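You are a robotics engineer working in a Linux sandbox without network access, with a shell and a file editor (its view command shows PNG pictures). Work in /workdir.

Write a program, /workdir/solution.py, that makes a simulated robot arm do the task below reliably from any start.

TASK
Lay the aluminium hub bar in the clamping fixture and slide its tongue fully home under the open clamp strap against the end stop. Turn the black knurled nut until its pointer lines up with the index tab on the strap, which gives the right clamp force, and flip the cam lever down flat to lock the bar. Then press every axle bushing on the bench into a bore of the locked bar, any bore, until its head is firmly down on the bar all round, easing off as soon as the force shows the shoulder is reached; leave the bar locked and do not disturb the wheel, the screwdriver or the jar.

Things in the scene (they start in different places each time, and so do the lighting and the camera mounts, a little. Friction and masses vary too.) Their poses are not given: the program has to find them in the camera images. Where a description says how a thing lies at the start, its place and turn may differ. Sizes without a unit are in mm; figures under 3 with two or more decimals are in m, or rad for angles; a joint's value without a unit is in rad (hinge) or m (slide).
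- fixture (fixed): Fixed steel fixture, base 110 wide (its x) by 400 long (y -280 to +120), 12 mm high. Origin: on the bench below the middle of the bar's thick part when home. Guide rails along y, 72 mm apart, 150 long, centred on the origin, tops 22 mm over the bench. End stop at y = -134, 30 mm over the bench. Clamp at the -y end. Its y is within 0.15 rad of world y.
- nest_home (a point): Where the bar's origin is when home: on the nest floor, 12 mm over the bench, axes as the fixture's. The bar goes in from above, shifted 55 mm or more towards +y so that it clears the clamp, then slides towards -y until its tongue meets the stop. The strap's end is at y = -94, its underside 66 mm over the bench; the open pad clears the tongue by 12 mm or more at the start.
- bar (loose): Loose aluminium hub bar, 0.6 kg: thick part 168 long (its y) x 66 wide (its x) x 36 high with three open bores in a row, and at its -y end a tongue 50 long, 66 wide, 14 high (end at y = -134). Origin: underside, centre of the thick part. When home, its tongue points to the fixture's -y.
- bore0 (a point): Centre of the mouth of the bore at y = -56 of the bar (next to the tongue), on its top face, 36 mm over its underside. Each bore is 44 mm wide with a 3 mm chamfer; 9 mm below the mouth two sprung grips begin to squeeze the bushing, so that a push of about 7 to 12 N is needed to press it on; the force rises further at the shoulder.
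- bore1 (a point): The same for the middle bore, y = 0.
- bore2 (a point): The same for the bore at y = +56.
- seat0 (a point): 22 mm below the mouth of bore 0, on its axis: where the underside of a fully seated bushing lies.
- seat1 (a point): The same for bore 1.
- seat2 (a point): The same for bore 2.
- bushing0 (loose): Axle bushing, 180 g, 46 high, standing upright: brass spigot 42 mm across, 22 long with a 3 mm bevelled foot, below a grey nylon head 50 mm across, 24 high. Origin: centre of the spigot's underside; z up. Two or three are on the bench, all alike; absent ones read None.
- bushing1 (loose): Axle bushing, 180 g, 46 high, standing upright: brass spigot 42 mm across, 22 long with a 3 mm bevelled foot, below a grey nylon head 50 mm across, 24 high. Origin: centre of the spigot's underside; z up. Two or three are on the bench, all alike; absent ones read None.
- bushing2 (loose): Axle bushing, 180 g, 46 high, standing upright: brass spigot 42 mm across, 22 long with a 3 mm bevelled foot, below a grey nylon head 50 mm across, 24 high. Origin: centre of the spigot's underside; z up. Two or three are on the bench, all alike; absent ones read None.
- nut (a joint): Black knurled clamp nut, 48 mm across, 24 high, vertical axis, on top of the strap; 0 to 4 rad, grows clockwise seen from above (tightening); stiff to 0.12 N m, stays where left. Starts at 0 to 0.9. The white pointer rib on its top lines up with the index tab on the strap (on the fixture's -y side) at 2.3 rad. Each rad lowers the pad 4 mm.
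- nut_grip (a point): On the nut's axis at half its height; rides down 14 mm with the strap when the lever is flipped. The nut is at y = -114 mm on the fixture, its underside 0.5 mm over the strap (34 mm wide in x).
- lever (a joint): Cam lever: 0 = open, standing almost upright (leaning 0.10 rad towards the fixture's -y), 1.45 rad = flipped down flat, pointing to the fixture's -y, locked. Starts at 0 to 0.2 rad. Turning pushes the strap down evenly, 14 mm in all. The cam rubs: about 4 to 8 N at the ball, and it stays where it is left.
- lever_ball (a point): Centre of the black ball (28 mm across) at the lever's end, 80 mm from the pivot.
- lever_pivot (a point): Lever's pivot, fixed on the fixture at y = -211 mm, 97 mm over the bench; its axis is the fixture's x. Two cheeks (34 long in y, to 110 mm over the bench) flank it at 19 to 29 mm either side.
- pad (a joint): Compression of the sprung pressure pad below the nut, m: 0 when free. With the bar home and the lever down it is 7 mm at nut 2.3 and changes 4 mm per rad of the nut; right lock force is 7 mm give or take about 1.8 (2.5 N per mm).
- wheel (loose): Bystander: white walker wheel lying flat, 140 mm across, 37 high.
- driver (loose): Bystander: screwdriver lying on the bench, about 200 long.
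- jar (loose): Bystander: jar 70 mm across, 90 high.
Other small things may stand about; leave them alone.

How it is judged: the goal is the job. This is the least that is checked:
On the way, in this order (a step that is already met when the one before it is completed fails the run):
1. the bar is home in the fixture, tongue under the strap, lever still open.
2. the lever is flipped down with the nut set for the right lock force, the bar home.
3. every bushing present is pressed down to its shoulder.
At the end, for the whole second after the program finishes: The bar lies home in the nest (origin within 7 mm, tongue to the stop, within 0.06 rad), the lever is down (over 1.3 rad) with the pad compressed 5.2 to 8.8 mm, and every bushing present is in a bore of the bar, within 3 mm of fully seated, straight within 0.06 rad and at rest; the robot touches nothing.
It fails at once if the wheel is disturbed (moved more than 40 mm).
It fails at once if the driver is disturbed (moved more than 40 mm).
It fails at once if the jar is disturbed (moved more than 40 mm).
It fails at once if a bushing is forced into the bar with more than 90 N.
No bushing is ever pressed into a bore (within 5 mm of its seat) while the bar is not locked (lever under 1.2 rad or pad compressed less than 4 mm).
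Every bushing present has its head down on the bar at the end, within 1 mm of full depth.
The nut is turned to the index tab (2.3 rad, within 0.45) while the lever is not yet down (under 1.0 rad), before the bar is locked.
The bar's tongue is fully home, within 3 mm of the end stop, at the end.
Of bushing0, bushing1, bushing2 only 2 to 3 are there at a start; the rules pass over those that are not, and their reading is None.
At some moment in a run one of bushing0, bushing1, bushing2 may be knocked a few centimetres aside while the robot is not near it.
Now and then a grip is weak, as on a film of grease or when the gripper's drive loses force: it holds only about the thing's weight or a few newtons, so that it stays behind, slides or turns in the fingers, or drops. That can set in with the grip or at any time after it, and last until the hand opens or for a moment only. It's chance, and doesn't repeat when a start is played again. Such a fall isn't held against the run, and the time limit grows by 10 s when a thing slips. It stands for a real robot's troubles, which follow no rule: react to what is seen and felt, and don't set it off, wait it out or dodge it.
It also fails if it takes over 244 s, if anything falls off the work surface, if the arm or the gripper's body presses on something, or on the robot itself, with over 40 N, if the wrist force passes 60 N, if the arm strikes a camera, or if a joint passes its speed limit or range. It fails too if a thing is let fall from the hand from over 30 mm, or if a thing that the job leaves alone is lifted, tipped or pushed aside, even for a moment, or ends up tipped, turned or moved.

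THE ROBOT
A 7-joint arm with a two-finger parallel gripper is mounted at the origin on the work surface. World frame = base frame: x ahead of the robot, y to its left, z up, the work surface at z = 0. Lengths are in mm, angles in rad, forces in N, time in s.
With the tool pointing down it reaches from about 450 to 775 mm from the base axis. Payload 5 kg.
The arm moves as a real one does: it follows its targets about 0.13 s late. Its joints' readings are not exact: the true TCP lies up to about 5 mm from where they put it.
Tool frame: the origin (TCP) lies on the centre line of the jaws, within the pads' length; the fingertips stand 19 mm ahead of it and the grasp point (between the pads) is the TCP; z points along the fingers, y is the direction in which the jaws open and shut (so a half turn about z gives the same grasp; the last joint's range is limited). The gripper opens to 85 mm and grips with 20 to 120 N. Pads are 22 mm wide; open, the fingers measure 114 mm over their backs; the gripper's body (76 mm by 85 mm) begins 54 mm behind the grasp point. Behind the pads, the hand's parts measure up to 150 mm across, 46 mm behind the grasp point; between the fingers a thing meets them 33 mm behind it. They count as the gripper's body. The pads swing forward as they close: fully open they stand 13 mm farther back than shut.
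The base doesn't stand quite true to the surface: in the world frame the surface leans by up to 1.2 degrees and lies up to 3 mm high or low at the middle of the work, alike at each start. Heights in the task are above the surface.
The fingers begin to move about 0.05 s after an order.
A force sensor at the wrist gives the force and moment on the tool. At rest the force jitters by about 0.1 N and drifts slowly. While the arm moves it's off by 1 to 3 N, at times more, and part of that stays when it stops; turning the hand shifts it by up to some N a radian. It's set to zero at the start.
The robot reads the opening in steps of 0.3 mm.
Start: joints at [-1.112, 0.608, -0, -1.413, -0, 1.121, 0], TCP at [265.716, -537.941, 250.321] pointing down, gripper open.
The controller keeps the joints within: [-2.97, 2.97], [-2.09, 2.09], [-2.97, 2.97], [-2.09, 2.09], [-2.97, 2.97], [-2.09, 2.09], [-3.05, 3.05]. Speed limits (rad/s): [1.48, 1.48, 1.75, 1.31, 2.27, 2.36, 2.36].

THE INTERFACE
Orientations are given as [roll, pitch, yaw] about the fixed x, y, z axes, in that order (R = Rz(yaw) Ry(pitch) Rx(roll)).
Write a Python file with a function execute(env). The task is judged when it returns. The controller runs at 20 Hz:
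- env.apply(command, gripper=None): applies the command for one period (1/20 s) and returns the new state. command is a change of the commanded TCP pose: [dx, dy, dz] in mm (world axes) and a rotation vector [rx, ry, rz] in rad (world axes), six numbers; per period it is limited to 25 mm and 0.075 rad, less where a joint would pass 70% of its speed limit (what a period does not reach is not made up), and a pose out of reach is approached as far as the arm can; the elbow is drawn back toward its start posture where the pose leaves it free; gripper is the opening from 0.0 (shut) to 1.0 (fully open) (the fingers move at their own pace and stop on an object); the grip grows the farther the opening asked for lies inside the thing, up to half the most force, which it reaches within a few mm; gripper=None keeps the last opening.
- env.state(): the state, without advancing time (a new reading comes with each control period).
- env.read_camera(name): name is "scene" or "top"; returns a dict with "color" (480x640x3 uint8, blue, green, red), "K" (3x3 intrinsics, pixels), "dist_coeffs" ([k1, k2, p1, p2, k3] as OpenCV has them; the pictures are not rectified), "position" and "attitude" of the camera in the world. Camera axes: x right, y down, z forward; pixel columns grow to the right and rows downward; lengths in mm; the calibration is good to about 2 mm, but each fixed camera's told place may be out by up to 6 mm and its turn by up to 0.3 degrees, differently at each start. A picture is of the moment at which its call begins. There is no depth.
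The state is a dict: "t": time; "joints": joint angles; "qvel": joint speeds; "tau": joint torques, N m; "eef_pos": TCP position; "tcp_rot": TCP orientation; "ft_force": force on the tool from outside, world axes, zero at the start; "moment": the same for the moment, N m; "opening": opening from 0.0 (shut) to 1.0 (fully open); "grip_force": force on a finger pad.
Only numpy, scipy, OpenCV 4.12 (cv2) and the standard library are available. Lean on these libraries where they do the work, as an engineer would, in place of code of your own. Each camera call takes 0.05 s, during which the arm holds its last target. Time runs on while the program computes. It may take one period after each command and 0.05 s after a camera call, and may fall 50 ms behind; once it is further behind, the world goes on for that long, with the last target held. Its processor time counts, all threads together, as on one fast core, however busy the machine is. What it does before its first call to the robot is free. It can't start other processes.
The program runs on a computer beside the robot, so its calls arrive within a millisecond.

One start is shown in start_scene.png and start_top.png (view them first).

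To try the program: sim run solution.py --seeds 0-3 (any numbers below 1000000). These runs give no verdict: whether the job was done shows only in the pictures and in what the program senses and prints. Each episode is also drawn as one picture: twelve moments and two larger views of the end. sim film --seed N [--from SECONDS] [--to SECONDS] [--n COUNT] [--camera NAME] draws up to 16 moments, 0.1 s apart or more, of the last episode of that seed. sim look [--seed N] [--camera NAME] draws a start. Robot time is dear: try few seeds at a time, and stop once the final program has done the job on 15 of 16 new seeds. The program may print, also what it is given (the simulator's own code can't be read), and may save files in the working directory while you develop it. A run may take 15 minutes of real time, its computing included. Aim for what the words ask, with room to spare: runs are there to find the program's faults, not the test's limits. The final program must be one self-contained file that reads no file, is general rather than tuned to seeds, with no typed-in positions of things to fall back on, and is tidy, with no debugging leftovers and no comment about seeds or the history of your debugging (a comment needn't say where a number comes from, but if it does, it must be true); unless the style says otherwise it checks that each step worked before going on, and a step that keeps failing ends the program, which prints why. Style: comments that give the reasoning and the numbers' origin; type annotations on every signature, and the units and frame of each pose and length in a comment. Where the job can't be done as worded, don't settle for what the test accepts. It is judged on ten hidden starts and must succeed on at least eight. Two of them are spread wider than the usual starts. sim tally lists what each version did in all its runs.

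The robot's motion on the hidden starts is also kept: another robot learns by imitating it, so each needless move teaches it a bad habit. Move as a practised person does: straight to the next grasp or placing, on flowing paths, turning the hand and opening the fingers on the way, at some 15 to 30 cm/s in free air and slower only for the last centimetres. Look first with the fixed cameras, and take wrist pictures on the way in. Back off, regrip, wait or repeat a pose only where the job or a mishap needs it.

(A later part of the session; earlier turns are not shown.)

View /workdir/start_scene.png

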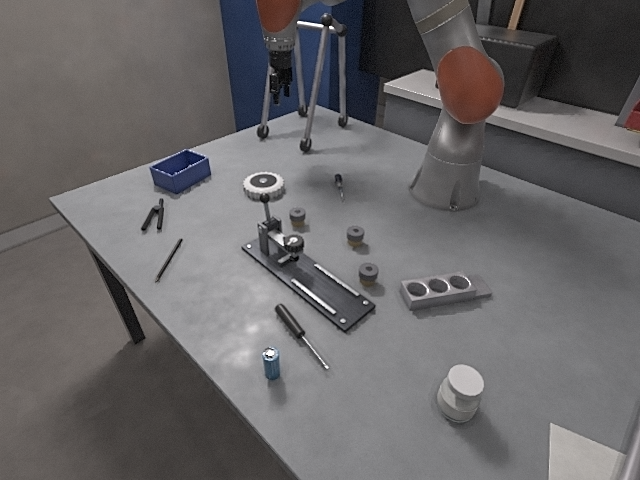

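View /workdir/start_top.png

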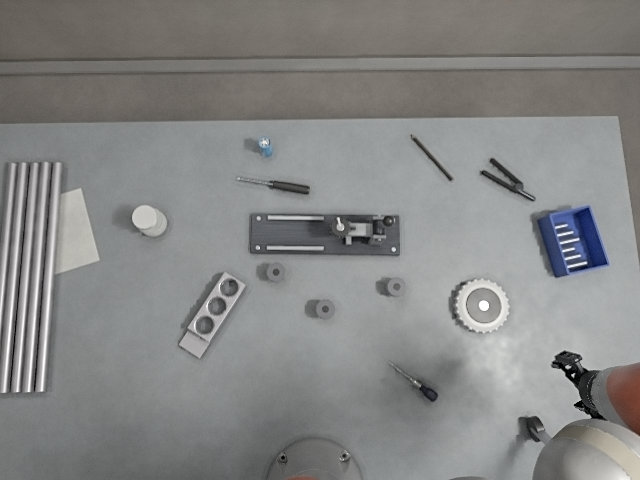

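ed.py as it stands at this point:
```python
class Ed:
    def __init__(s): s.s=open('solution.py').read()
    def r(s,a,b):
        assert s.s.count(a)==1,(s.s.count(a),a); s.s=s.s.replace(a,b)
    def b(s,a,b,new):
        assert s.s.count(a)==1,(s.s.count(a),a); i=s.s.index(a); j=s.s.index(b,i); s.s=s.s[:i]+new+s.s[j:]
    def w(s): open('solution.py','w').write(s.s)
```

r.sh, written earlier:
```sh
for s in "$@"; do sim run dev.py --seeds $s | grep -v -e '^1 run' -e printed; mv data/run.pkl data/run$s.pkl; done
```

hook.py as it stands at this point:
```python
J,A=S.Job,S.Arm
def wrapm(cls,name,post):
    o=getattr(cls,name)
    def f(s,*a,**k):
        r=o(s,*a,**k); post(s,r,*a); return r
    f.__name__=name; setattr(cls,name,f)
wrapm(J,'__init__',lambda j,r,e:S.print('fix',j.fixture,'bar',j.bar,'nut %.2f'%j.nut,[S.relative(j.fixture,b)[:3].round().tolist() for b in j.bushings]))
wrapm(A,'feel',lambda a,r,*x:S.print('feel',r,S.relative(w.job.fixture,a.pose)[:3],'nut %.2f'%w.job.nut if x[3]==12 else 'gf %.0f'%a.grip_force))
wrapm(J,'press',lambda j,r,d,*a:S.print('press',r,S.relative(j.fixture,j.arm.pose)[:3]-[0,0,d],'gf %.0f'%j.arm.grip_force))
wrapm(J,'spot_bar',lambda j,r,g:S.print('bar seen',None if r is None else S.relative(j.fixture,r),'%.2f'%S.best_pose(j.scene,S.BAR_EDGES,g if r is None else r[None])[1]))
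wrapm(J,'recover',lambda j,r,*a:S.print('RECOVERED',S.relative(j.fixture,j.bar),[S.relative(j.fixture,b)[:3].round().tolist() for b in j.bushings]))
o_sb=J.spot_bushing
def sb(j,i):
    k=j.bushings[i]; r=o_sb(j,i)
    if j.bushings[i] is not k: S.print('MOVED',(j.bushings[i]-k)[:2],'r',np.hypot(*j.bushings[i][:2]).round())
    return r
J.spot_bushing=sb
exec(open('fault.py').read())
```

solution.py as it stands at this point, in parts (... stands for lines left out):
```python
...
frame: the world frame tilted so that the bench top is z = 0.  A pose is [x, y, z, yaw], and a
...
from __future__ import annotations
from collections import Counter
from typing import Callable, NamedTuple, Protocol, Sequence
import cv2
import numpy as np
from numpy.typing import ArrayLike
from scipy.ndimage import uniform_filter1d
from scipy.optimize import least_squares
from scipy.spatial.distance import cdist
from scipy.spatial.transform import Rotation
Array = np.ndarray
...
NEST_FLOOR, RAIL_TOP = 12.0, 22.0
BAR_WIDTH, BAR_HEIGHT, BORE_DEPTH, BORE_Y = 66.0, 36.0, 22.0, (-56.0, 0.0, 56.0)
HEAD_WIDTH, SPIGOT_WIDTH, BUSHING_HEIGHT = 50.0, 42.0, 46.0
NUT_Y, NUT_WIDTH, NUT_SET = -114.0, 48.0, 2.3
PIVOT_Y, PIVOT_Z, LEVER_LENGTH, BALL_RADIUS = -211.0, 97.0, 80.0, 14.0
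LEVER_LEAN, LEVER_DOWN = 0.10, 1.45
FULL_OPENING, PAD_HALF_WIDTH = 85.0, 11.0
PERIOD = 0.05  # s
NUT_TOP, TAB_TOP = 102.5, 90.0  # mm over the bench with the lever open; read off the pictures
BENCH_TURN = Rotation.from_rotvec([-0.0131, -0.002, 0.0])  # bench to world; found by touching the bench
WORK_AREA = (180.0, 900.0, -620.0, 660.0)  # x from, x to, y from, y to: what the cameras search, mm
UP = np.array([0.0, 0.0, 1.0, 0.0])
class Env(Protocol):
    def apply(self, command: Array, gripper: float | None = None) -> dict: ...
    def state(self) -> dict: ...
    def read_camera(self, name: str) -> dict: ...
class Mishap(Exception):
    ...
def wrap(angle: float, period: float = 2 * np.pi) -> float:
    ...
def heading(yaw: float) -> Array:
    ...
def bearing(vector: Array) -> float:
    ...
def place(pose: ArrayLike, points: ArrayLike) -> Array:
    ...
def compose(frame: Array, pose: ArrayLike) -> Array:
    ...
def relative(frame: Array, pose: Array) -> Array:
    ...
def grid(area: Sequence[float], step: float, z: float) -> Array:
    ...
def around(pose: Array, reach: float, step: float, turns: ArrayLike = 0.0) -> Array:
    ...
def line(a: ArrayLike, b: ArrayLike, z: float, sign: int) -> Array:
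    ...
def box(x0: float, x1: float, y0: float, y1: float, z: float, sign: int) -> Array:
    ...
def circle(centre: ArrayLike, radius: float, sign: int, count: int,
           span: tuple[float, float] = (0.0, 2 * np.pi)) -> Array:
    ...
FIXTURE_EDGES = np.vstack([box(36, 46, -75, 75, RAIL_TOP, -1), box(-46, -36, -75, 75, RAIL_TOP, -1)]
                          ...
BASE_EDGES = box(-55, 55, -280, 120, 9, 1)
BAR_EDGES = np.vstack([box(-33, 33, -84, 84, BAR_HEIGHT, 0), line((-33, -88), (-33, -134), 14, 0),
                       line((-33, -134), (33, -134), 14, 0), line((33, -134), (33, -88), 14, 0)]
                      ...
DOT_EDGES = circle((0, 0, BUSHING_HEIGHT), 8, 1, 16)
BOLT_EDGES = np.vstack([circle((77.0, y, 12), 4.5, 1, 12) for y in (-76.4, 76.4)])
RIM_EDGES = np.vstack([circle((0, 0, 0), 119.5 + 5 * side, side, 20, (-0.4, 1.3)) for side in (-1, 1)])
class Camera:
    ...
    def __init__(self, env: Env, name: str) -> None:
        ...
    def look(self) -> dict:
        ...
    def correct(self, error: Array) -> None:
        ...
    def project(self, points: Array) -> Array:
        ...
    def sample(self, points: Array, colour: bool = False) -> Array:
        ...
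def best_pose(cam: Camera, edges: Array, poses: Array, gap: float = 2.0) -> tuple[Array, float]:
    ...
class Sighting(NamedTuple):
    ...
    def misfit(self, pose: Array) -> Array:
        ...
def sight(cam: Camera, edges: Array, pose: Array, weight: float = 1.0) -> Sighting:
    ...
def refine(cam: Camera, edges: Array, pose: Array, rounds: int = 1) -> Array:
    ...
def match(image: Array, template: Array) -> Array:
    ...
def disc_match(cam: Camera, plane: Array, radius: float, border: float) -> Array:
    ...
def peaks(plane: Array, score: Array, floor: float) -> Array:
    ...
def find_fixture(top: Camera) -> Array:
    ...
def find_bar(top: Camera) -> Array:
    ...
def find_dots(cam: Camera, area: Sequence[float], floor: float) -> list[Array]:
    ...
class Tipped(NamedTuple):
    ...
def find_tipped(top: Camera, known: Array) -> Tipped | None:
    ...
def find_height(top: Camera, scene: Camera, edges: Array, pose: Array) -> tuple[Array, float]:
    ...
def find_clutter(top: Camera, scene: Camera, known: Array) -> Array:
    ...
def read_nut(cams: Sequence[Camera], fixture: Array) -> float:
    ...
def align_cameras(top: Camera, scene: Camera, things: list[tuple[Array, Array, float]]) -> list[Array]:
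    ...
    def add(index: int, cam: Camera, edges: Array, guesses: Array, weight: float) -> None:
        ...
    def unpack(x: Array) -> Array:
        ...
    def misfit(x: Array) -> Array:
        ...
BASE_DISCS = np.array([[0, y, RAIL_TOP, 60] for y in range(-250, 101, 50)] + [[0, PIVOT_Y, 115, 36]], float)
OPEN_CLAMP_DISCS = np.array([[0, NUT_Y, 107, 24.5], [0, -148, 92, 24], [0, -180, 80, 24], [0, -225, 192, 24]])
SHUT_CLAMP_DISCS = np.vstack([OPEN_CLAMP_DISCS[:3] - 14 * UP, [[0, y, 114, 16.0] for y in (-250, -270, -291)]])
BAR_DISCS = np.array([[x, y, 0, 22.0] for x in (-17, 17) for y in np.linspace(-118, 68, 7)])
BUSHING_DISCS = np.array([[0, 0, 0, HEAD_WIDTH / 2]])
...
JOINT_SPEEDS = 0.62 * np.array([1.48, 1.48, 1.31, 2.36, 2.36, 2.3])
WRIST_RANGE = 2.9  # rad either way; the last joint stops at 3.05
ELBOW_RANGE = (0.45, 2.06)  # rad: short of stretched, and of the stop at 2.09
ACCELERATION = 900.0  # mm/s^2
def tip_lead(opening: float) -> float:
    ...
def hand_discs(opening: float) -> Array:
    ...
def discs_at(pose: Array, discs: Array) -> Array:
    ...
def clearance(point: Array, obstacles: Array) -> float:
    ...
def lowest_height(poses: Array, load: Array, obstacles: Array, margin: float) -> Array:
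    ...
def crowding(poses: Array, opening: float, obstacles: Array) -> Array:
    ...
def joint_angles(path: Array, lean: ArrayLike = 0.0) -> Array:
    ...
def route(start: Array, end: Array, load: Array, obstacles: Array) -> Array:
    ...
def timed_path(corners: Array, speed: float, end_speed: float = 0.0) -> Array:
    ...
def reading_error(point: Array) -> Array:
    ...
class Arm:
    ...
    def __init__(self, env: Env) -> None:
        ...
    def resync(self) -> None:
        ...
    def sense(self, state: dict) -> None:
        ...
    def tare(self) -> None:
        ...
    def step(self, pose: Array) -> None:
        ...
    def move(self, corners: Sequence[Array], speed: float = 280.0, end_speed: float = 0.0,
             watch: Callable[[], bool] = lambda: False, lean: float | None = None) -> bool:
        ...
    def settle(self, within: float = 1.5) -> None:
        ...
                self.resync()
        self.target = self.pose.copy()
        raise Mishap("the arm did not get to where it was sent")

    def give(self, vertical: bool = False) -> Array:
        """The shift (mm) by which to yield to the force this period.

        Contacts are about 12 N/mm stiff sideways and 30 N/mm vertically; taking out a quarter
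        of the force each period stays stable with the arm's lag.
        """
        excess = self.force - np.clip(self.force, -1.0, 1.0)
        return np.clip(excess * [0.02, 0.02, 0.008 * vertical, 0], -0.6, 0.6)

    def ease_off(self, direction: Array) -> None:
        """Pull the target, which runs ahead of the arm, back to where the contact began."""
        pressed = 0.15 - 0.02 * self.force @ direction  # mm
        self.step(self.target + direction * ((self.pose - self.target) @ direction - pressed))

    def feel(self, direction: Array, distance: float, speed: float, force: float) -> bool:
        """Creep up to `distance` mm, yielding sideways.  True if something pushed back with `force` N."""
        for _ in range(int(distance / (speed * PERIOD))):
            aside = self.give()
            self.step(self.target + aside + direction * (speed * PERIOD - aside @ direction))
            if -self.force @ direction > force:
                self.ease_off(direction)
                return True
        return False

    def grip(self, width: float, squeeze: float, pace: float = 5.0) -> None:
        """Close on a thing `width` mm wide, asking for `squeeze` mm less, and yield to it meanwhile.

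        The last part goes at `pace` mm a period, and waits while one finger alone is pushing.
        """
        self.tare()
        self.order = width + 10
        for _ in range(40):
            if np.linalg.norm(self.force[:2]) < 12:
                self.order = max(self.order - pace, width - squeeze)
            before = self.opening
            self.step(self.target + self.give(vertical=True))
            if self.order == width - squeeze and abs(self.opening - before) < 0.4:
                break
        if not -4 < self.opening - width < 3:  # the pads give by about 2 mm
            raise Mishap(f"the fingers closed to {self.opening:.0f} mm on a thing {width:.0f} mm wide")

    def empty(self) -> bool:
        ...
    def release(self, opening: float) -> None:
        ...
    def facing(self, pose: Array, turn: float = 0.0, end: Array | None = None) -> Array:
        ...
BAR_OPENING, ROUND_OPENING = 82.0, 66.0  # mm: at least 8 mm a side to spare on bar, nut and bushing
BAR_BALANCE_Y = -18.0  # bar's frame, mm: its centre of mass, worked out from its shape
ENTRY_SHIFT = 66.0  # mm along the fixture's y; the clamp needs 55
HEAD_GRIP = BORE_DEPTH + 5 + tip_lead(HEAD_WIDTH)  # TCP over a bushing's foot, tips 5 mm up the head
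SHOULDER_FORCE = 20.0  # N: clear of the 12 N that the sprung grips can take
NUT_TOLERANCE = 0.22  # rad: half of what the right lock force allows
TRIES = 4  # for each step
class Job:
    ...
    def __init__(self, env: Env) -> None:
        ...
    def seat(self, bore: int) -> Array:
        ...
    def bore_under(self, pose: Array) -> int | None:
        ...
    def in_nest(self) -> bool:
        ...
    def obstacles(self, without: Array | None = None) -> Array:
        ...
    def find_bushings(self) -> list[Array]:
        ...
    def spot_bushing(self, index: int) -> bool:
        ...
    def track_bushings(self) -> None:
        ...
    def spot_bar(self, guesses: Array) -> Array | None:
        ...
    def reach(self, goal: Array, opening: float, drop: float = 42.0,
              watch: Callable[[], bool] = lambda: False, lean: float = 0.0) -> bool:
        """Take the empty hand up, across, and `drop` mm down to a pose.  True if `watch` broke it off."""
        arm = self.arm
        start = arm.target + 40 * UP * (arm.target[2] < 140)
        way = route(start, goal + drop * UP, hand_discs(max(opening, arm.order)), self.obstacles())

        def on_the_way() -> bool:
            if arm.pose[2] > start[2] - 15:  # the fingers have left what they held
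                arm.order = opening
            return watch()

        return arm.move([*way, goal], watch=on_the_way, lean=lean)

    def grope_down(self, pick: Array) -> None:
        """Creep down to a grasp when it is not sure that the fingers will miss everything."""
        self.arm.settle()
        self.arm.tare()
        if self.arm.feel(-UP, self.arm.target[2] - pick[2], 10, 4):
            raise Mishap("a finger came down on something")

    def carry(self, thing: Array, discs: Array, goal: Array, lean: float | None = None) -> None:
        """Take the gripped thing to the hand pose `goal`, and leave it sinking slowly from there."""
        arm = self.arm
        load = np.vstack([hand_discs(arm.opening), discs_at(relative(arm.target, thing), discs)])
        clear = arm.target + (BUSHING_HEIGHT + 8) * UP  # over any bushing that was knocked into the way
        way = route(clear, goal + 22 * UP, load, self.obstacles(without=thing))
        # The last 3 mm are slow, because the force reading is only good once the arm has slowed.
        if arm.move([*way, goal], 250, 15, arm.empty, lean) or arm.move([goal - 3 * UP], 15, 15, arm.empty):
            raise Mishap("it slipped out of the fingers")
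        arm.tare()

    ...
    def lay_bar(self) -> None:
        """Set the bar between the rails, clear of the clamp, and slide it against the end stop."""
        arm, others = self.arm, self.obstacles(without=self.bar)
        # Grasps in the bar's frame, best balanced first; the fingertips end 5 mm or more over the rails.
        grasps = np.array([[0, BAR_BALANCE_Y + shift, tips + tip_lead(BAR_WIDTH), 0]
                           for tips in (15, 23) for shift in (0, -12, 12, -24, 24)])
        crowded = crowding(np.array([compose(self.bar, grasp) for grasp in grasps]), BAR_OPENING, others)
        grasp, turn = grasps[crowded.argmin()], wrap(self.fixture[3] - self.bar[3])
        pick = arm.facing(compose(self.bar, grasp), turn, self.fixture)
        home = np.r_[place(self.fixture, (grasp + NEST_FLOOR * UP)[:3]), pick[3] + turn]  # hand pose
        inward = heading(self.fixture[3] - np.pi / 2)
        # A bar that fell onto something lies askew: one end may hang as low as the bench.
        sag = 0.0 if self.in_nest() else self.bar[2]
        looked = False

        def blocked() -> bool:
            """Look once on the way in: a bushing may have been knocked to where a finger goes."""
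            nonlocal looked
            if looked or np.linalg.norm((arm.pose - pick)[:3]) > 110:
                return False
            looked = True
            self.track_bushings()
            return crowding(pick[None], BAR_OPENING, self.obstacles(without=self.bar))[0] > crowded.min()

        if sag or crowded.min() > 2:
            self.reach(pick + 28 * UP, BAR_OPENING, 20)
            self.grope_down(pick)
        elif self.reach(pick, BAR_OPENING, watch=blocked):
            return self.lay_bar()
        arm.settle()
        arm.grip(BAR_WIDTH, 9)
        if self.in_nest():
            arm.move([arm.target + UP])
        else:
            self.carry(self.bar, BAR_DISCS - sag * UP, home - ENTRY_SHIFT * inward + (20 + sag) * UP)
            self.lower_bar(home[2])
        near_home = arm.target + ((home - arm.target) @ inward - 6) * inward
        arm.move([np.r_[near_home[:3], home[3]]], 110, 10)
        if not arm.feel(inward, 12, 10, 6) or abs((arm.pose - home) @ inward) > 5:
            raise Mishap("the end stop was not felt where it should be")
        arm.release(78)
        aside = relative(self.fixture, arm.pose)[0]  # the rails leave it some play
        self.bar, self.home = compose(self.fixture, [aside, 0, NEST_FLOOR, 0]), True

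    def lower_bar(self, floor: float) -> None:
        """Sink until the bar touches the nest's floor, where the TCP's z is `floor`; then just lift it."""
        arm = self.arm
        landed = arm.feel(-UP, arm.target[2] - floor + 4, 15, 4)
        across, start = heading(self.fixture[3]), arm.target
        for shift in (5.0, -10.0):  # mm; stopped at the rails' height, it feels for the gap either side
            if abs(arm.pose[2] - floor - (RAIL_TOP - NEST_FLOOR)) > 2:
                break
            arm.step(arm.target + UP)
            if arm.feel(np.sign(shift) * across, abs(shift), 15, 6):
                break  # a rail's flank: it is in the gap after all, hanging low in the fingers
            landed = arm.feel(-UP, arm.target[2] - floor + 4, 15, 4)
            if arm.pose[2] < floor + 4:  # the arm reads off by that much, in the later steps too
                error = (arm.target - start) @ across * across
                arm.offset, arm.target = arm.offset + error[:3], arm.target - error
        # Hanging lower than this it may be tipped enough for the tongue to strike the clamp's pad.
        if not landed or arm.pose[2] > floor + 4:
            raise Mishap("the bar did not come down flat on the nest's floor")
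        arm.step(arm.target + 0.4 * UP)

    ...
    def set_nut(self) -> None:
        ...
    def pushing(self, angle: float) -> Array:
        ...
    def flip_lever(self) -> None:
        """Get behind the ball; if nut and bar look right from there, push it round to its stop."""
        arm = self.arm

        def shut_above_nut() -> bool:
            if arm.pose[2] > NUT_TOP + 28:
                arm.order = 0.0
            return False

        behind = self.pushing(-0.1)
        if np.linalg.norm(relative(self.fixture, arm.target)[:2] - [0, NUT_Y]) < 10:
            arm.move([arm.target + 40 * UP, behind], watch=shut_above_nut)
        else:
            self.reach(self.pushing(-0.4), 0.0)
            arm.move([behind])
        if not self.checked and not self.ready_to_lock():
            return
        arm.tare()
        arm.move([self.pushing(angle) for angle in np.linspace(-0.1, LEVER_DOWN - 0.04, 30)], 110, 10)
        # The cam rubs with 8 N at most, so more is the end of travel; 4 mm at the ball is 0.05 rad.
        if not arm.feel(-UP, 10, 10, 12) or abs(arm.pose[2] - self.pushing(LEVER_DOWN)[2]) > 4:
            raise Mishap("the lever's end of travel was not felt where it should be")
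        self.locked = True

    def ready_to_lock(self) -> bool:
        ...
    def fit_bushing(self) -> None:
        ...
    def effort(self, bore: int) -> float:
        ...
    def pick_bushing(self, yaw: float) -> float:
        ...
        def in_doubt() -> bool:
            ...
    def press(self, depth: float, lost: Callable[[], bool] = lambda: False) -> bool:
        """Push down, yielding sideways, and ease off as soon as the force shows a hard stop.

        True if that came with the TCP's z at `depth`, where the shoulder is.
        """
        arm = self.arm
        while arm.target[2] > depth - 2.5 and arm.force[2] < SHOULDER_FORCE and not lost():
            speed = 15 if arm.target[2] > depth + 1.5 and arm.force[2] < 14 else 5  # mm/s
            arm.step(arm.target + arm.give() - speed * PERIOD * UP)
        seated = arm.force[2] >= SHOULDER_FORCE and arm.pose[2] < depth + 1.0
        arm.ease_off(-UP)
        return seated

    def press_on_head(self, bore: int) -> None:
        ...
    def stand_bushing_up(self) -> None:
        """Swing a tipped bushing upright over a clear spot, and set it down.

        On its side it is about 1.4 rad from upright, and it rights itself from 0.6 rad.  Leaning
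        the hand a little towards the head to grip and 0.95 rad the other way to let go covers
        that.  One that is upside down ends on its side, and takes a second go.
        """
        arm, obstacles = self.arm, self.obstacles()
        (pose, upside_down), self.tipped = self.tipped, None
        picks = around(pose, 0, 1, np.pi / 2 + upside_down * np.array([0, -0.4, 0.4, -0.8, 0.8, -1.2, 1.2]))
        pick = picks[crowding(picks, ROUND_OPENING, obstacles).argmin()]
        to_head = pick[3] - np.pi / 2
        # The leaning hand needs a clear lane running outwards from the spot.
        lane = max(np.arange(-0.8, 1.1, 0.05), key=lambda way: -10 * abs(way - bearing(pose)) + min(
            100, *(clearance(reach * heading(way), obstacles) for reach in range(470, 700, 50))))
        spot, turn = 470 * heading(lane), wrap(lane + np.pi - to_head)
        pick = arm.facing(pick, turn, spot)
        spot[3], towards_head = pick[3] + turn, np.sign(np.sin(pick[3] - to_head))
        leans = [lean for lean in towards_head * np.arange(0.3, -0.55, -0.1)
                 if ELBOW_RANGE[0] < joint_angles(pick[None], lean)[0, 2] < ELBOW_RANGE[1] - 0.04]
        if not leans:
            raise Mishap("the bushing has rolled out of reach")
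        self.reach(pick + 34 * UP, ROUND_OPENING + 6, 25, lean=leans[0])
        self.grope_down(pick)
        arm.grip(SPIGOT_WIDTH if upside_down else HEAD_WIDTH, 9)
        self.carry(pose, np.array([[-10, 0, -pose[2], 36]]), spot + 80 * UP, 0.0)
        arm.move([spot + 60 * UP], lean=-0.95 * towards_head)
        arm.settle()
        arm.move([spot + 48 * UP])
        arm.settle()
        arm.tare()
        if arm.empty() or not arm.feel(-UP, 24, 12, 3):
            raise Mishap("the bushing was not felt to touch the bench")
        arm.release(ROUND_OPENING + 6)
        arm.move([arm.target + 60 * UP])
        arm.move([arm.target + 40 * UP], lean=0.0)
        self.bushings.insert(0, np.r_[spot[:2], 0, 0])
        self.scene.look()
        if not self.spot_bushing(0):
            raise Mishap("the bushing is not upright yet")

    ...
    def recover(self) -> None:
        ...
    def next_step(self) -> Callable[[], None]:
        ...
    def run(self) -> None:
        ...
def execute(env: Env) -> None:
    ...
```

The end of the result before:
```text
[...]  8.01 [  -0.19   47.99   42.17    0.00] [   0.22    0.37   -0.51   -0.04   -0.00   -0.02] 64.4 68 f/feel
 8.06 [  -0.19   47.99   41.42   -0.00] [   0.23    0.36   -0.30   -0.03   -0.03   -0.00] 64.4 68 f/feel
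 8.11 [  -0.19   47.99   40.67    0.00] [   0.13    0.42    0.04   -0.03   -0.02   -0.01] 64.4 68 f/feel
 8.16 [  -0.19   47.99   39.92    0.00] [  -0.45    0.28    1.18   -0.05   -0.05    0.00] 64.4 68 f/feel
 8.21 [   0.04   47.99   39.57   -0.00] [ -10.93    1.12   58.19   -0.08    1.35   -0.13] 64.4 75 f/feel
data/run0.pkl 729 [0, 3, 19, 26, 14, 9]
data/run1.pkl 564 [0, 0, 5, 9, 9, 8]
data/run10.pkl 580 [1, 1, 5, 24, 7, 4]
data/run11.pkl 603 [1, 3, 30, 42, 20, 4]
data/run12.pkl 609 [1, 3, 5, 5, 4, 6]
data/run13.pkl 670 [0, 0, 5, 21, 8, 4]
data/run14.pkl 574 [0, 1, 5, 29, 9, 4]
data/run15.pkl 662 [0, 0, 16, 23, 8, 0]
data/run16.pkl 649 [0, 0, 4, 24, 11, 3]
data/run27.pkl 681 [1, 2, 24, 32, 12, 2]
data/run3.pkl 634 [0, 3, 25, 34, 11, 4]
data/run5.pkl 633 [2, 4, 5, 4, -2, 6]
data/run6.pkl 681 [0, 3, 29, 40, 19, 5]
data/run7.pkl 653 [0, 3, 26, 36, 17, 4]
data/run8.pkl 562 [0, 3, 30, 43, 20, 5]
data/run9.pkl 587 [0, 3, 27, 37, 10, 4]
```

```bash
cd /workdir; python3 - <<'E'
from ed import Ed
e=Ed()
e.r('''    def feel(self, direction: Array, distance: float, speed: float, force: float) -> bool:
        """Creep up to `distance` mm, yielding sideways.  True if something pushed back with `force` N."""
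        for _ in range(int(distance / (speed * PERIOD))):
            aside = self.give()
            self.step(self.target + aside + direction * (speed * PERIOD - aside @ direction))''','''    def creep(self) -> float:
        """The step (mm a period) that adds about 30 N if it meets something hard.

        The arm is about 80 N/mm stiff at 480 mm from its base, and softens with the reach squared.
        """
        return min(30 / 80 * (np.hypot(*self.target[:2]) / 480) ** 2, 0.65)

    def feel(self, direction: Array, distance: float, force: float, pace: float = 1.0) -> bool:
        """Advance up to `distance` mm at `pace` times the creep, yielding sideways.

        True if something pushed back with `force` N.
        """
        step = pace * self.creep()
        for _ in range(round(distance / step)):
            aside = self.give()
            self.step(self.target + aside + direction * (step - aside @ direction))''')
e.r('''        Contacts are about 12 N/mm stiff sideways and 30 N/mm vertically; taking out a quarter
        of the force each period stays stable with the arm's lag.''','''        At mid reach contacts are about 12 N/mm stiff sideways and 45 N/mm vertically; taking
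        out a quarter of the force each period stays stable with the arm's lag.''')
e.r("0.008 * vertical","0.006 * vertical")
e.r("pick[2], 10, 4)","pick[2], 4)")
e.r("arm.feel(inward, 12, 10, 6)","arm.feel(inward, 12, 6)")
e.r("abs(shift), 15, 6)","abs(shift), 6)")
e.r("arm.feel(-UP, 10, 10, 12)","arm.feel(-UP, 10, 12, 0.8)")
e.r("arm.feel(-UP, 24, 12, 3)","arm.feel(-UP, 24, 3)")
e.s=e.s.replace("landed = arm.feel(-UP, arm.target[2] - floor + 4, 15, 4)","landed = sink()")
e.r('''        arm = self.arm
        landed = sink()
''','''        arm = self.arm

        def sink() -> bool:
            return arm.feel(-UP, arm.target[2] - floor - 1.2, 4) or arm.feel(-UP, 5, 4, 0.5)

        landed = sink()
''')
e.r('''            speed = 15 if arm.target[2] > depth + 1.5 and arm.force[2] < 14 else 5  # mm/s
            arm.step(arm.target + arm.give() - speed * PERIOD * UP)''','''            pace = 1.0 if arm.target[2] > depth + 1.2 and arm.force[2] < 14 else 0.35
            arm.step(arm.target + arm.give() - pace * arm.creep() * UP)''')
e.w()
s=open('hook.py').read().replace("x[3]==12","x[2]==12").replace("lambda a,r,*x:S.print","lambda a,r,*x:(r or a.grip_force<1) and S.print");open('hook.py','w').write(s)
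E
grep -n "feel(" solution.py; sh r.sh 26 | tee o.txt; grep -q Traceback o.txt || sh r.sh 60 67; python3 - <<'E'
import pickle,numpy as np
for s in (26,60,67):
    m={}
    for l in pickle.load(open(f'data/run{s}.pkl','rb'))['log']: m[l['fn']]=max(m.get(l['fn'],0),round(np.linalg.norm(l['w'][:3])))
    print({k:v for k,v in m.items() if v>20})
E
```

```text
602:    def feel(self, direction: Array, distance: float, force: float, pace: float = 1.0) -> bool:
772:        if self.arm.feel(-UP, self.arm.target[2] - pick[2], 4):
826:        if not arm.feel(inward, 12, 6) or abs((arm.pose - home) @ inward) > 5:
837:            return arm.feel(-UP, arm.target[2] - floor - 1.2, 4) or arm.feel(-UP, 5, 4, 0.5)
845:            if arm.feel(np.sign(shift) * across, abs(shift), 6):
904:        if not arm.feel(-UP, 10, 12, 0.8) or abs(arm.pose[2] - self.pushing(LEVER_DOWN)[2]) > 4:
1050:        if arm.empty() or not arm.feel(-UP, 24, 3):
seed 26: ran (37.57 s, 0.37 s of it while the program computed)
  {'wrist_N': 25.94, 'joint_speed': 0.55}
     0.00 fix [480.82 -29.54   0.     0.06] bar [570.06 326.31   0.     6.15] nut 0.76 [[-162.0, -261.0, 0.0], [-70.0, 243.0, 0.0]]
     5.12 lay bar: it slipped out of the fingers
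     5.87 bar seen [100.11 352.23   0.    -0.2 ] 0.83
     5.87 RECOVERED [100.11 352.23   0.    -0.2 ] [[-162.0, -261.0, 0.0], [-70.0, 243.0, 0.0]]
    11.77 feel True [-0.07 47.99 39.82] gf 70
    13.57 feel True [ -0.19 -18.5   40.43] gf 68
    18.07 bar seen [-0.31  1.59 12.    0.01] 0.73
    20.07 feel True [   0.24 -282.56  130.4 ] nut 2.20
    27.57 press True [ -0.11 -56.04   0.48] gf 64
    35.57 press True [-0.35 56.04  0.43] gf 64
    36.27 done: bar locked, 2 bushings seated
seed 26 drawn, picture: /workdir/pics/film_105_26.png
seed 60: ran (36.88 s, 0.38 s of it while the program computed)
  {'wrist_N': 28.49, 'joint_speed': 0.53}
     0.00 fix [477.08 -79.16   0.     0.15] bar [446.15 408.18   0.     2.69] nut 0.58 [[-33.0, 182.0, 0.0], [111.0, 248.0, 0.0]]
    10.62 feel True [-0.07 47.99 39.54] gf 68
    12.12 feel True [ -0.21 -16.28  40.16] gf 68
    16.88 bar seen [-0.6   0.68 12.   -0.  ] 0.75
    18.82 feel True [   0.26 -282.57  130.33] nut 2.40
    27.07 press True [-0.02 56.01  0.43] gf 64
    34.88 press True [ -0.13 -55.96   0.42] gf 64
    35.58 done: bar locked, 2 bushings seated
seed 60 drawn, picture: /workdir/pics/film_106_60.png
seed 67: ran (38.63 s, 0.43 s of it while the program computed)
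  {'wrist_N': 23.37, 'joint_speed': 0.62}
     0.00 fix [664.84 -75.75   0.    -0.06] bar [479.2  318.67   0.     5.54] nut 0.28 [[-161.0, -23.0, 0.0], [-240.0, -238.0, 0.0], [-177.0, 171.0, 0.0]]
     8.78 feel True [ 0.09 47.98 40.05] gf 70
    10.18 feel True [ -0.25 -18.33  40.57] gf 68
    15.28 bar seen [-0.47  1.5  12.    0.  ] 0.78
    17.23 feel True [   0.29 -282.47  130.41] nut 2.34
    24.08 press True [ -0.02 -56.07   0.45] gf 64
    30.13 press True [ 0.07 55.97  0.38] gf 64
    36.63 press True [ 0.12 -0.01  0.36] gf 64
    37.33 done: bar locked, 3 bushings seated
seed 67 drawn, picture: /workdir/pics/film_107_67.png
{'pick_bushing/grip': 38, 'f/press': 23, 'press/ease_off': 24}
{'feel/ease_off': 25, 'set_nut/grip': 22, 'pick_bushing/grip': 41, 'f/press': 25, 'press/ease_off': 26}
{'pick_bushing/grip': 30, 'f/press': 25, 'press/ease_off': 26}
```

```bash
cd /workdir; sed -i 's/pace: float = 5.0/pace: float = 3.0/' solution.py; awk 'length>112{print FILENAME": "FNR": "length}' solution.py; grep -n -i -E "dbg|seed|todo" solution.py; sed -n '655,1130p' solution.py
```

```text


# ------------------------------------------------------------------------------ the job

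BAR_OPENING, ROUND_OPENING = 82.0, 66.0  # mm: at least 8 mm a side to spare on bar, nut and bushing
BAR_BALANCE_Y = -18.0  # bar's frame, mm: its centre of mass, worked out from its shape
ENTRY_SHIFT = 66.0  # mm along the fixture's y; the clamp needs 55
HEAD_GRIP = BORE_DEPTH + 5 + tip_lead(HEAD_WIDTH)  # TCP over a bushing's foot, tips 5 mm up the head
SHOULDER_FORCE = 20.0  # N: clear of the 12 N that the sprung grips can take
NUT_TOLERANCE = 0.22  # rad: half of what the right lock force allows
TRIES = 4  # for each step


class Job:
    """What is known of the scene, and the steps that change it."""

    def __init__(self, env: Env) -> None:
        self.top, self.scene = Camera(env, "top"), Camera(env, "scene")
        things = [(FIXTURE_EDGES, find_fixture(self.top), 1.0), (BAR_EDGES, find_bar(self.top), 0.5)]
        things += [(DOT_EDGES, pose, 1.0) for pose in find_dots(self.top, WORK_AREA, 0.85)[:3]]
        self.fixture, self.bar = align_cameras(self.top, self.scene, things)[:2]  # poses
        self.nut = read_nut([self.top, self.scene], self.fixture)  # joint angle
        self.home = self.locked = False
        self.checked = False  # the pointer was seen on the tab since the nut was last turned
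        self.filled: set[int] = set()  # bores whose bushing is down on its shoulder
        self.bushings = self.find_bushings()  # poses of the others
        self.tipped: Tipped | None = None
        self.count = max(len(self.bushings), 2)
        self.clutter = np.zeros((0, 4))
        self.clutter = find_clutter(self.top, self.scene, self.obstacles())
        self.arm = Arm(env)

    # -- knowing

    def seat(self, bore: int) -> Array:
        """The pose of a bushing fully seated in a bore."""
        return compose(self.bar, [0, BORE_Y[bore], BAR_HEIGHT - BORE_DEPTH, 0])

    def bore_under(self, pose: Array) -> int | None:
        """The bore that a bushing at this pose has sunk into, if any; its head may be cocked aside."""
        sunk = pose[2] < self.bar[2] + BAR_HEIGHT - 3
        return next((bore for bore in range(3) if sunk and np.hypot(*(pose - self.seat(bore))[:2]) < 13), None)

    def in_nest(self) -> bool:
        x, _, z, yaw = relative(self.fixture, self.bar)
        return abs(x) < 4.5 and abs(z - NEST_FLOOR) < 3 and abs(yaw) < 0.08

    def obstacles(self, without: Array | None = None) -> Array:
        """Discs for everything on the bench except the thing whose pose is `without`."""
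        parts = [self.clutter, discs_at(self.fixture, BASE_DISCS),
                 discs_at(self.fixture, SHUT_CLAMP_DISCS if self.locked else OPEN_CLAMP_DISCS)]
        parts += [discs_at(pose + BUSHING_HEIGHT * UP, BUSHING_DISCS)
                  for pose in self.bushings + [self.seat(bore) for bore in self.filled] if pose is not without]
        if self.bar is not without:
            parts.append(discs_at(self.bar + BAR_HEIGHT * UP, BAR_DISCS))
        return np.vstack(parts)

    def find_bushings(self) -> list[Array]:
        """Upright bushings not yet seated: dots that are clear in one camera, or faint in both.

        Either camera alone can lose a dot, to glare or behind the clamp.
        """
        clear, found = len(find_dots(self.top, WORK_AREA, 0.88)), []
        for rank, dot in enumerate(find_dots(self.top, WORK_AREA, 0.78)):
            pose, score = find_height(self.top, self.scene, DOT_EDGES, dot)
            if (rank < clear or score > 0.5) and self.bore_under(pose) not in self.filled:
                found.append(pose)
        for dot in find_dots(self.scene, WORK_AREA, 0.85):
            poses = np.array([dot, *found, *map(self.seat, self.filled)]) + BUSHING_HEIGHT * UP
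            pixels = self.scene.project(poses[:, :3])
            if (np.linalg.norm(pixels[1:] - pixels[0], axis=1) > 6).all():
                found.append(dot)
        return found[:3 - len(self.filled)]

    def spot_bushing(self, index: int) -> bool:
        """Find a bushing in the latest scene picture, following it if it was knocked aside."""
        known = self.bushings[index]
        if best_pose(self.scene, DOT_EDGES, around(known, 1, 1))[1] > 0.5:
            return True
        x, y, z, _ = known
        for dot in find_dots(self.scene, (x - 110, x + 110, y - 110, y + 110), 0.82):
            if z == 0 and clearance(dot, self.obstacles(without=known)) > 10:
                if np.linalg.norm((dot - known)[:2]) > 2:
                    self.bushings[index] = dot
                return True
        return False

    def track_bushings(self) -> None:
        self.scene.look()
        for index in range(len(self.bushings)):
            self.spot_bushing(index)

    def spot_bar(self, guesses: Array) -> Array | None:
        """The bar's pose, if the latest scene picture shows it clearly near one of the guesses."""
        pose = refine(self.scene, BAR_EDGES, best_pose(self.scene, BAR_EDGES, guesses, 3.0)[0], 3)
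        return pose if best_pose(self.scene, BAR_EDGES, pose[None])[1] > 0.55 else None

    # -- moving

    def reach(self, goal: Array, opening: float, drop: float = 42.0,
              watch: Callable[[], bool] = lambda: False, lean: float = 0.0) -> bool:
        """Take the empty hand up, across, and `drop` mm down to a pose.  True if `watch` broke it off."""
        arm = self.arm
        start = arm.target + 40 * UP * (arm.target[2] < 140)
        way = route(start, goal + drop * UP, hand_discs(max(opening, arm.order)), self.obstacles())

        def on_the_way() -> bool:
            if arm.pose[2] > start[2] - 15:  # the fingers have left what they held
                arm.order = opening
            return watch()

        return arm.move([*way, goal], watch=on_the_way, lean=lean)

    def grope_down(self, pick: Array) -> None:
        """Creep down to a grasp when it is not sure that the fingers will miss everything."""
        self.arm.settle()
        self.arm.tare()
        if self.arm.feel(-UP, self.arm.target[2] - pick[2], 4):
            raise Mishap("a finger came down on something")

    def carry(self, thing: Array, discs: Array, goal: Array, lean: float | None = None) -> None:
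        """Take the gripped thing to the hand pose `goal`, and leave it sinking slowly from there."""
        arm = self.arm
        load = np.vstack([hand_discs(arm.opening), discs_at(relative(arm.target, thing), discs)])
        clear = arm.target + (BUSHING_HEIGHT + 8) * UP  # over any bushing that was knocked into the way
        way = route(clear, goal + 22 * UP, load, self.obstacles(without=thing))
        # The last 3 mm are slow, because the force reading is only good once the arm has slowed.
        if arm.move([*way, goal], 250, 15, arm.empty, lean) or arm.move([goal - 3 * UP], 15, 15, arm.empty):
            raise Mishap("it slipped out of the fingers")
        arm.tare()

    # -- the bar

    def lay_bar(self) -> None:
        """Set the bar between the rails, clear of the clamp, and slide it against the end stop."""
        arm, others = self.arm, self.obstacles(without=self.bar)
        # Grasps in the bar's frame, best balanced first; the fingertips end 5 mm or more over the rails.
        grasps = np.array([[0, BAR_BALANCE_Y + shift, tips + tip_lead(BAR_WIDTH), 0]
                           for tips in (15, 23) for shift in (0, -12, 12, -24, 24)])
        crowded = crowding(np.array([compose(self.bar, grasp) for grasp in grasps]), BAR_OPENING, others)
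        grasp, turn = grasps[crowded.argmin()], wrap(self.fixture[3] - self.bar[3])
        pick = arm.facing(compose(self.bar, grasp), turn, self.fixture)
        home = np.r_[place(self.fixture, (grasp + NEST_FLOOR * UP)[:3]), pick[3] + turn]  # hand pose
        inward = heading(self.fixture[3] - np.pi / 2)
        # A bar that fell onto something lies askew: one end may hang as low as the bench.
        sag = 0.0 if self.in_nest() else self.bar[2]
        looked = False

        def blocked() -> bool:
            """Look once on the way in: a bushing may have been knocked to where a finger goes."""
            nonlocal looked
            if looked or np.linalg.norm((arm.pose - pick)[:3]) > 110:
                return False
            looked = True
            self.track_bushings()
            return crowding(pick[None], BAR_OPENING, self.obstacles(without=self.bar))[0] > crowded.min()

        if sag or crowded.min() > 2:
            self.reach(pick + 28 * UP, BAR_OPENING, 20)
            self.grope_down(pick)
        elif self.reach(pick, BAR_OPENING, watch=blocked):
            return self.lay_bar()
        arm.settle()
        arm.grip(BAR_WIDTH, 9)
        if self.in_nest():
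            arm.move([arm.target + UP])
        else:
            self.carry(self.bar, BAR_DISCS - sag * UP, home - ENTRY_SHIFT * inward + (20 + sag) * UP)
            self.lower_bar(home[2])
        near_home = arm.target + ((home - arm.target) @ inward - 6) * inward
        arm.move([np.r_[near_home[:3], home[3]]], 110, 10)
        if not arm.feel(inward, 12, 6) or abs((arm.pose - home) @ inward) > 5:
            raise Mishap("the end stop was not felt where it should be")
        arm.release(78)
        aside = relative(self.fixture, arm.pose)[0]  # the rails leave it some play
        self.bar, self.home = compose(self.fixture, [aside, 0, NEST_FLOOR, 0]), True

    def lower_bar(self, floor: float) -> None:
        """Sink until the bar touches the nest's floor, where the TCP's z is `floor`; then just lift it."""
        arm = self.arm

        def sink() -> bool:
            return arm.feel(-UP, arm.target[2] - floor - 1.2, 4) or arm.feel(-UP, 5, 4, 0.5)

        landed = sink()
        across, start = heading(self.fixture[3]), arm.target
        for shift in (5.0, -10.0):  # mm; stopped at the rails' height, it feels for the gap either side
            if abs(arm.pose[2] - floor - (RAIL_TOP - NEST_FLOOR)) > 2:
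                break
            arm.step(arm.target + UP)
            if arm.feel(np.sign(shift) * across, abs(shift), 6):
                break  # a rail's flank: it is in the gap after all, hanging low in the fingers
            landed = sink()
            if arm.pose[2] < floor + 4:  # the arm reads off by that much, in the later steps too
                error = (arm.target - start) @ across * across
                arm.offset, arm.target = arm.offset + error[:3], arm.target - error
        # Hanging lower than this it may be tipped enough for the tongue to strike the clamp's pad.
        if not landed or arm.pose[2] > floor + 4:
            raise Mishap("the bar did not come down flat on the nest's floor")
        arm.step(arm.target + 0.4 * UP)

    # -- the clamp

    def set_nut(self) -> None:
        """Turn the pointer to the tab in one stroke.

        The stroke is centred on the fixture's x and the fingertips pass over the tab.  The hand
        yields all the while, because the nut's axis cannot.
        """
        arm, turn = self.arm, self.nut - NUT_SET
        grasp = [0, NUT_Y, TAB_TOP + 2 + tip_lead(NUT_WIDTH), -turn / 2]  # fixture's frame
        start = arm.facing(compose(self.fixture, grasp), turn)
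        self.reach(start, ROUND_OPENING, 32)
        arm.settle()
        arm.grip(NUT_WIDTH, 4.5, 2.0)
        for yaw in timed_path(np.array([[*start, 0], [*start[:3], start[3] + turn, 0]]), 80)[:, 3]:
            arm.step(np.r_[(arm.target + arm.give(vertical=True))[:3], yaw])
        arm.step(arm.target + arm.give(vertical=True))
        arm.release(60)
        self.nut, self.checked = NUT_SET, False  # the hand hides it until it is behind the lever

    def pushing(self, angle: float) -> Array:
        """The hand pose in which the shut fingertips' edge touches the ball at this lever angle."""
        lean = angle + LEVER_LEAN
        radius = LEVER_LENGTH + np.interp(angle, [1.0, 1.4], [0, 4])  # finish on the flat of the tips
        y = PIVOT_Y - radius * np.sin(lean) + BALL_RADIUS * np.cos(lean) + PAD_HALF_WIDTH
        z = PIVOT_Z + radius * np.cos(lean) + BALL_RADIUS * np.sin(lean) + tip_lead(0)
        return self.arm.facing(compose(self.fixture, [0, y, z, 0]))

    def flip_lever(self) -> None:
        """Get behind the ball; if nut and bar look right from there, push it round to its stop."""
        arm = self.arm

        def shut_above_nut() -> bool:
            if arm.pose[2] > NUT_TOP + 28:
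                arm.order = 0.0
            return False

        behind = self.pushing(-0.1)
        if np.linalg.norm(relative(self.fixture, arm.target)[:2] - [0, NUT_Y]) < 10:
            arm.move([arm.target + 40 * UP, behind], watch=shut_above_nut)
        else:
            self.reach(self.pushing(-0.4), 0.0)
            arm.move([behind])
        if not self.checked and not self.ready_to_lock():
            return
        arm.tare()
        arm.move([self.pushing(angle) for angle in np.linspace(-0.1, LEVER_DOWN - 0.04, 30)], 110, 10)
        # The cam rubs with 8 N at most, so more is the end of travel; 4 mm at the ball is 0.05 rad.
        if not arm.feel(-UP, 10, 12, 0.8) or abs(arm.pose[2] - self.pushing(LEVER_DOWN)[2]) > 4:
            raise Mishap("the lever's end of travel was not felt where it should be")
        self.locked = True

    def ready_to_lock(self) -> bool:
        """Look whether the pointer is on the tab and the bar still home, and note what needs redoing."""
        self.scene.look()
        self.nut = read_nut([self.scene], self.fixture)
        seen = self.spot_bar(around(compose(self.bar, [0, 9, 0, 0]), 12, 3))
        if seen is not None and relative(self.fixture, seen)[1] > 3.5:  # home reads as about 1 mm
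            self.bar, self.home = seen, False
            print("the bar has come away from the end stop")
        elif abs(self.nut - NUT_SET) > NUT_TOLERANCE:
            print(f"the nut stands at {self.nut:.2f} rad, off the tab")
        else:
            self.checked = True
        return self.checked

    # -- the bushings

    def fit_bushing(self) -> None:
        """Press one more bushing into a bore, starting with those nearest the lever."""
        arm = self.arm
        if len(self.bushings) + len(self.filled) < self.count:
            raise Mishap("a bushing is not to be seen")
        self.track_bushings()
        # One that fell onto the bar or the fixture is in the others' way, so it goes first.
        self.bushings.sort(key=lambda pose: (-pose[2], relative(self.fixture, pose)[1]))
        bore = self.bore_under(self.bushings[0])
        if bore is None:
            bore = min(set(range(3)) - self.filled, key=self.effort)
            seat = arm.facing(self.seat(bore))  # jaws across the bar, clear of the other heads
            goal = seat + self.pick_bushing(seat[3]) * UP
            self.carry(self.bushings[0], BUSHING_DISCS, goal + (BORE_DEPTH + 5) * UP)
            seated = self.press(goal[2], arm.empty)
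            if arm.empty() or arm.pose[2] > goal[2] + BORE_DEPTH - 7:
                raise Mishap("the bushing did not go into the bore")
            arm.release(ROUND_OPENING)
            if not seated:  # it slid in the fingers, so the hand's height says nothing of its depth
                self.press_on_head(bore)
        else:
            self.press_on_head(bore)
        self.filled.add(bore)
        del self.bushings[0]

    def effort(self, bore: int) -> float:
        """How high the first bushing must be carried to a bore, plus a tenth of how far (mm)."""
        bushing, seat = self.bushings[0], self.seat(bore)
        way = route(bushing, seat, BUSHING_DISCS, self.obstacles(without=bushing))
        return way[:, 2].max() + 0.1 * np.linalg.norm((seat - bushing)[:2])

    def pick_bushing(self, yaw: float) -> float:
        """Grip the first bushing, and return how far the TCP is over its foot (mm).

        The jaws are as near to `yaw` as its neighbours allow.  If it stands too near the robot
        or too far for an upright hand, the hand leans, and keeps that lean to the bore.
        """
        arm, bushing = self.arm, self.bushings[0]
        turns, leans = np.reshape(np.meshgrid(np.linspace(-1.6, 1.6, 33), 0.06 * np.arange(-6, 7)), (2, -1))
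        picks = np.c_[np.tile((bushing + HEAD_GRIP * UP)[:3], (len(turns), 1)), yaw + turns]
        crowded = np.tile(crowding(picks[leans == 0], ROUND_OPENING, self.obstacles(without=bushing)), 13)
        _, _, elbow, _, wrist, _ = joint_angles(picks, leans).T
        beyond = abs(elbow - np.clip(elbow, *ELBOW_RANGE)) + np.maximum(abs(wrist) - WRIST_RANGE, 0)
        choice = np.argmin(abs(turns) + 5 * abs(leans) + 2 * crowded + 100 * beyond)
        pick = picks[choice] + PAD_HALF_WIDTH * abs(leans[choice]) * UP  # a leaning pad's corner hangs lower
        looks, seen = [75.0, 130.0], False  # mm from the grasp

        def in_doubt() -> bool:
            """It may be knocked aside until the hand is near, so look again on the way in."""
            nonlocal seen
            if looks and np.linalg.norm((arm.pose - pick)[:3]) < looks[-1]:
                looks.pop()
                self.scene.look()
                seen |= self.spot_bushing(0)
            risky = not seen or crowded[choice] > 2 or bushing[2] > 0
            return self.bushings[0] is not bushing or (risky and not looks)

        if self.reach(pick, ROUND_OPENING, watch=in_doubt, lean=leans[choice]):
            if self.bushings[0] is not bushing:
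                return self.pick_bushing(yaw)
            arm.move([pick + 34 * UP, pick + 20 * UP], lean=leans[choice])
            self.grope_down(pick)
        arm.settle()
        arm.grip(HEAD_WIDTH, 9)
        return pick[2] - bushing[2]

    def press(self, depth: float, lost: Callable[[], bool] = lambda: False) -> bool:
        """Push down, yielding sideways, and ease off as soon as the force shows a hard stop.

        True if that came with the TCP's z at `depth`, where the shoulder is.
        """
        arm = self.arm
        while arm.target[2] > depth - 2.5 and arm.force[2] < SHOULDER_FORCE and not lost():
            pace = 1.0 if arm.target[2] > depth + 1.2 and arm.force[2] < 14 else 0.35
            arm.step(arm.target + arm.give() - pace * arm.creep() * UP)
        seated = arm.force[2] >= SHOULDER_FORCE and arm.pose[2] < depth + 1.0
        arm.ease_off(-UP)
        return seated

    def press_on_head(self, bore: int) -> None:
        """Seat a bushing that stands in a bore by pushing on its head with the fingertips."""
        arm, opening = self.arm, 20.0  # mm: a tip on either side of the head's centre
        goal = arm.facing(self.seat(bore) + (BUSHING_HEIGHT + tip_lead(opening)) * UP)
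        above = goal + (BORE_DEPTH + 4) * UP
        if np.linalg.norm((arm.target - goal)[:2]) < 6:
            arm.move([above])
        else:
            self.reach(above, opening, 20)
        arm.order = opening
        for _ in range(7):  # time for the fingers to close in
            arm.step(arm.target)
        arm.tare()
        if not self.press(goal[2]):
            raise Mishap("the bushing's shoulder was not felt at full depth")

    def stand_bushing_up(self) -> None:
        """Swing a tipped bushing upright over a clear spot, and set it down.

        On its side it is about 1.4 rad from upright, and it rights itself from 0.6 rad.  Leaning
        the hand a little towards the head to grip and 0.95 rad the other way to let go covers
        that.  One that is upside down ends on its side, and takes a second go.
        """
        arm, obstacles = self.arm, self.obstacles()
        (pose, upside_down), self.tipped = self.tipped, None
        picks = around(pose, 0, 1, np.pi / 2 + upside_down * np.array([0, -0.4, 0.4, -0.8, 0.8, -1.2, 1.2]))
        pick = picks[crowding(picks, ROUND_OPENING, obstacles).argmin()]
        to_head = pick[3] - np.pi / 2
        # The leaning hand needs a clear lane running outwards from the spot.
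        lane = max(np.arange(-0.8, 1.1, 0.05), key=lambda way: -10 * abs(way - bearing(pose)) + min(
            100, *(clearance(reach * heading(way), obstacles) for reach in range(470, 700, 50))))
        spot, turn = 470 * heading(lane), wrap(lane + np.pi - to_head)
        pick = arm.facing(pick, turn, spot)
        spot[3], towards_head = pick[3] + turn, np.sign(np.sin(pick[3] - to_head))
        leans = [lean for lean in towards_head * np.arange(0.3, -0.55, -0.1)
                 if ELBOW_RANGE[0] < joint_angles(pick[None], lean)[0, 2] < ELBOW_RANGE[1] - 0.04]
        if not leans:
            raise Mishap("the bushing has rolled out of reach")
        self.reach(pick + 34 * UP, ROUND_OPENING + 6, 25, lean=leans[0])
        self.grope_down(pick)
        arm.grip(SPIGOT_WIDTH if upside_down else HEAD_WIDTH, 9)
        self.carry(pose, np.array([[-10, 0, -pose[2], 36]]), spot + 80 * UP, 0.0)
        arm.move([spot + 60 * UP], lean=-0.95 * towards_head)
        arm.settle()
        arm.move([spot + 48 * UP])
        arm.settle()
        arm.tare()
        if arm.empty() or not arm.feel(-UP, 24, 3):
            raise Mishap("the bushing was not felt to touch the bench")
        arm.release(ROUND_OPENING + 6)
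        arm.move([arm.target + 60 * UP])
        arm.move([arm.target + 40 * UP], lean=0.0)
        self.bushings.insert(0, np.r_[spot[:2], 0, 0])
        self.scene.look()
        if not self.spot_bushing(0):
            raise Mishap("the bushing is not upright yet")

    # -- the whole

    def recover(self) -> None:
        """Let go, lift the hand and find the things again: from there if possible, else from aside."""
        arm = self.arm
        arm.release(min(arm.opening + 18, FULL_OPENING))
        arm.move([np.r_[arm.target[:2], max(arm.target[2] + 20, 145), arm.target[3]]])
        arm.settle(10)
        self.scene.look()
        if not self.home:
            nest = [around(compose(self.fixture, [0, y, NEST_FLOOR, 0]), 2, 2) for y in range(0, 100, 6)]
            seen = self.spot_bar(np.vstack([*nest, around(self.bar, 28, 4, np.arange(-0.2, 0.21, 0.05))]))
            if seen is not None:
                self.bar = seen
                return
        elif self.locked and len(self.bushings) + len(self.filled) == self.count and self.spot_bushing(0):
            return
        # The arm is out of the top camera's way at the bearing it started from; half of that clears the bar.
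        aside = 520 * heading(-1.1 if self.home else -0.55) + [0, 0, 220, arm.target[3]]
        self.reach(arm.facing(aside), arm.order, 0)
        arm.settle(10)
        self.top.look()
        self.scene.look()
        if not self.home:
            self.bar, _ = find_height(self.top, self.scene, BAR_EDGES, find_bar(self.top))
        elif not self.checked:
            self.nut = read_nut([self.top, self.scene], self.fixture)
            self.checked = abs(self.nut - NUT_SET) <= NUT_TOLERANCE
        else:
            self.bushings = self.find_bushings()
            self.count = max(self.count, len(self.bushings) + len(self.filled))
            if len(self.bushings) + len(self.filled) < self.count:
                self.tipped = find_tipped(self.top, self.obstacles())
                if self.tipped is None:
                    raise Mishap("a bushing is to be seen neither upright nor tipped over on the bench")

    def next_step(self) -> Callable[[], None]:
        if not self.home:
            return self.lay_bar
        if self.locked:
            return self.fit_bushing if self.tipped is None else self.stand_bushing_up
        return self.set_nut if abs(self.nut - NUT_SET) > NUT_TOLERANCE else self.flip_lever

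    def run(self) -> None:
        tries: Counter[tuple[str, int]] = Counter()
        while len(self.filled) < self.count:
            step = self.next_step()
            name = step.__name__.replace("_", " ")
            tries[name, len(self.filled)] += 1
            if tries[name, len(self.filled)] > TRIES:
                raise Mishap(f"'{name}' failed {TRIES} times")
            try:
                step()
            except Mishap as mishap:
                print(f"{name}: {mishap}")
                self.recover()
        self.arm.move([self.arm.target + 70 * UP])


def execute(env: Env) -> None:
    cv2.setNumThreads(1)  # the time of all threads counts
    try:
        job = Job(env)
        job.run()
    except Mishap as mishap:
        print(f"stopped: {mishap}")
    else:
        print(f"done: bar locked, {job.count} bushings seated")
```

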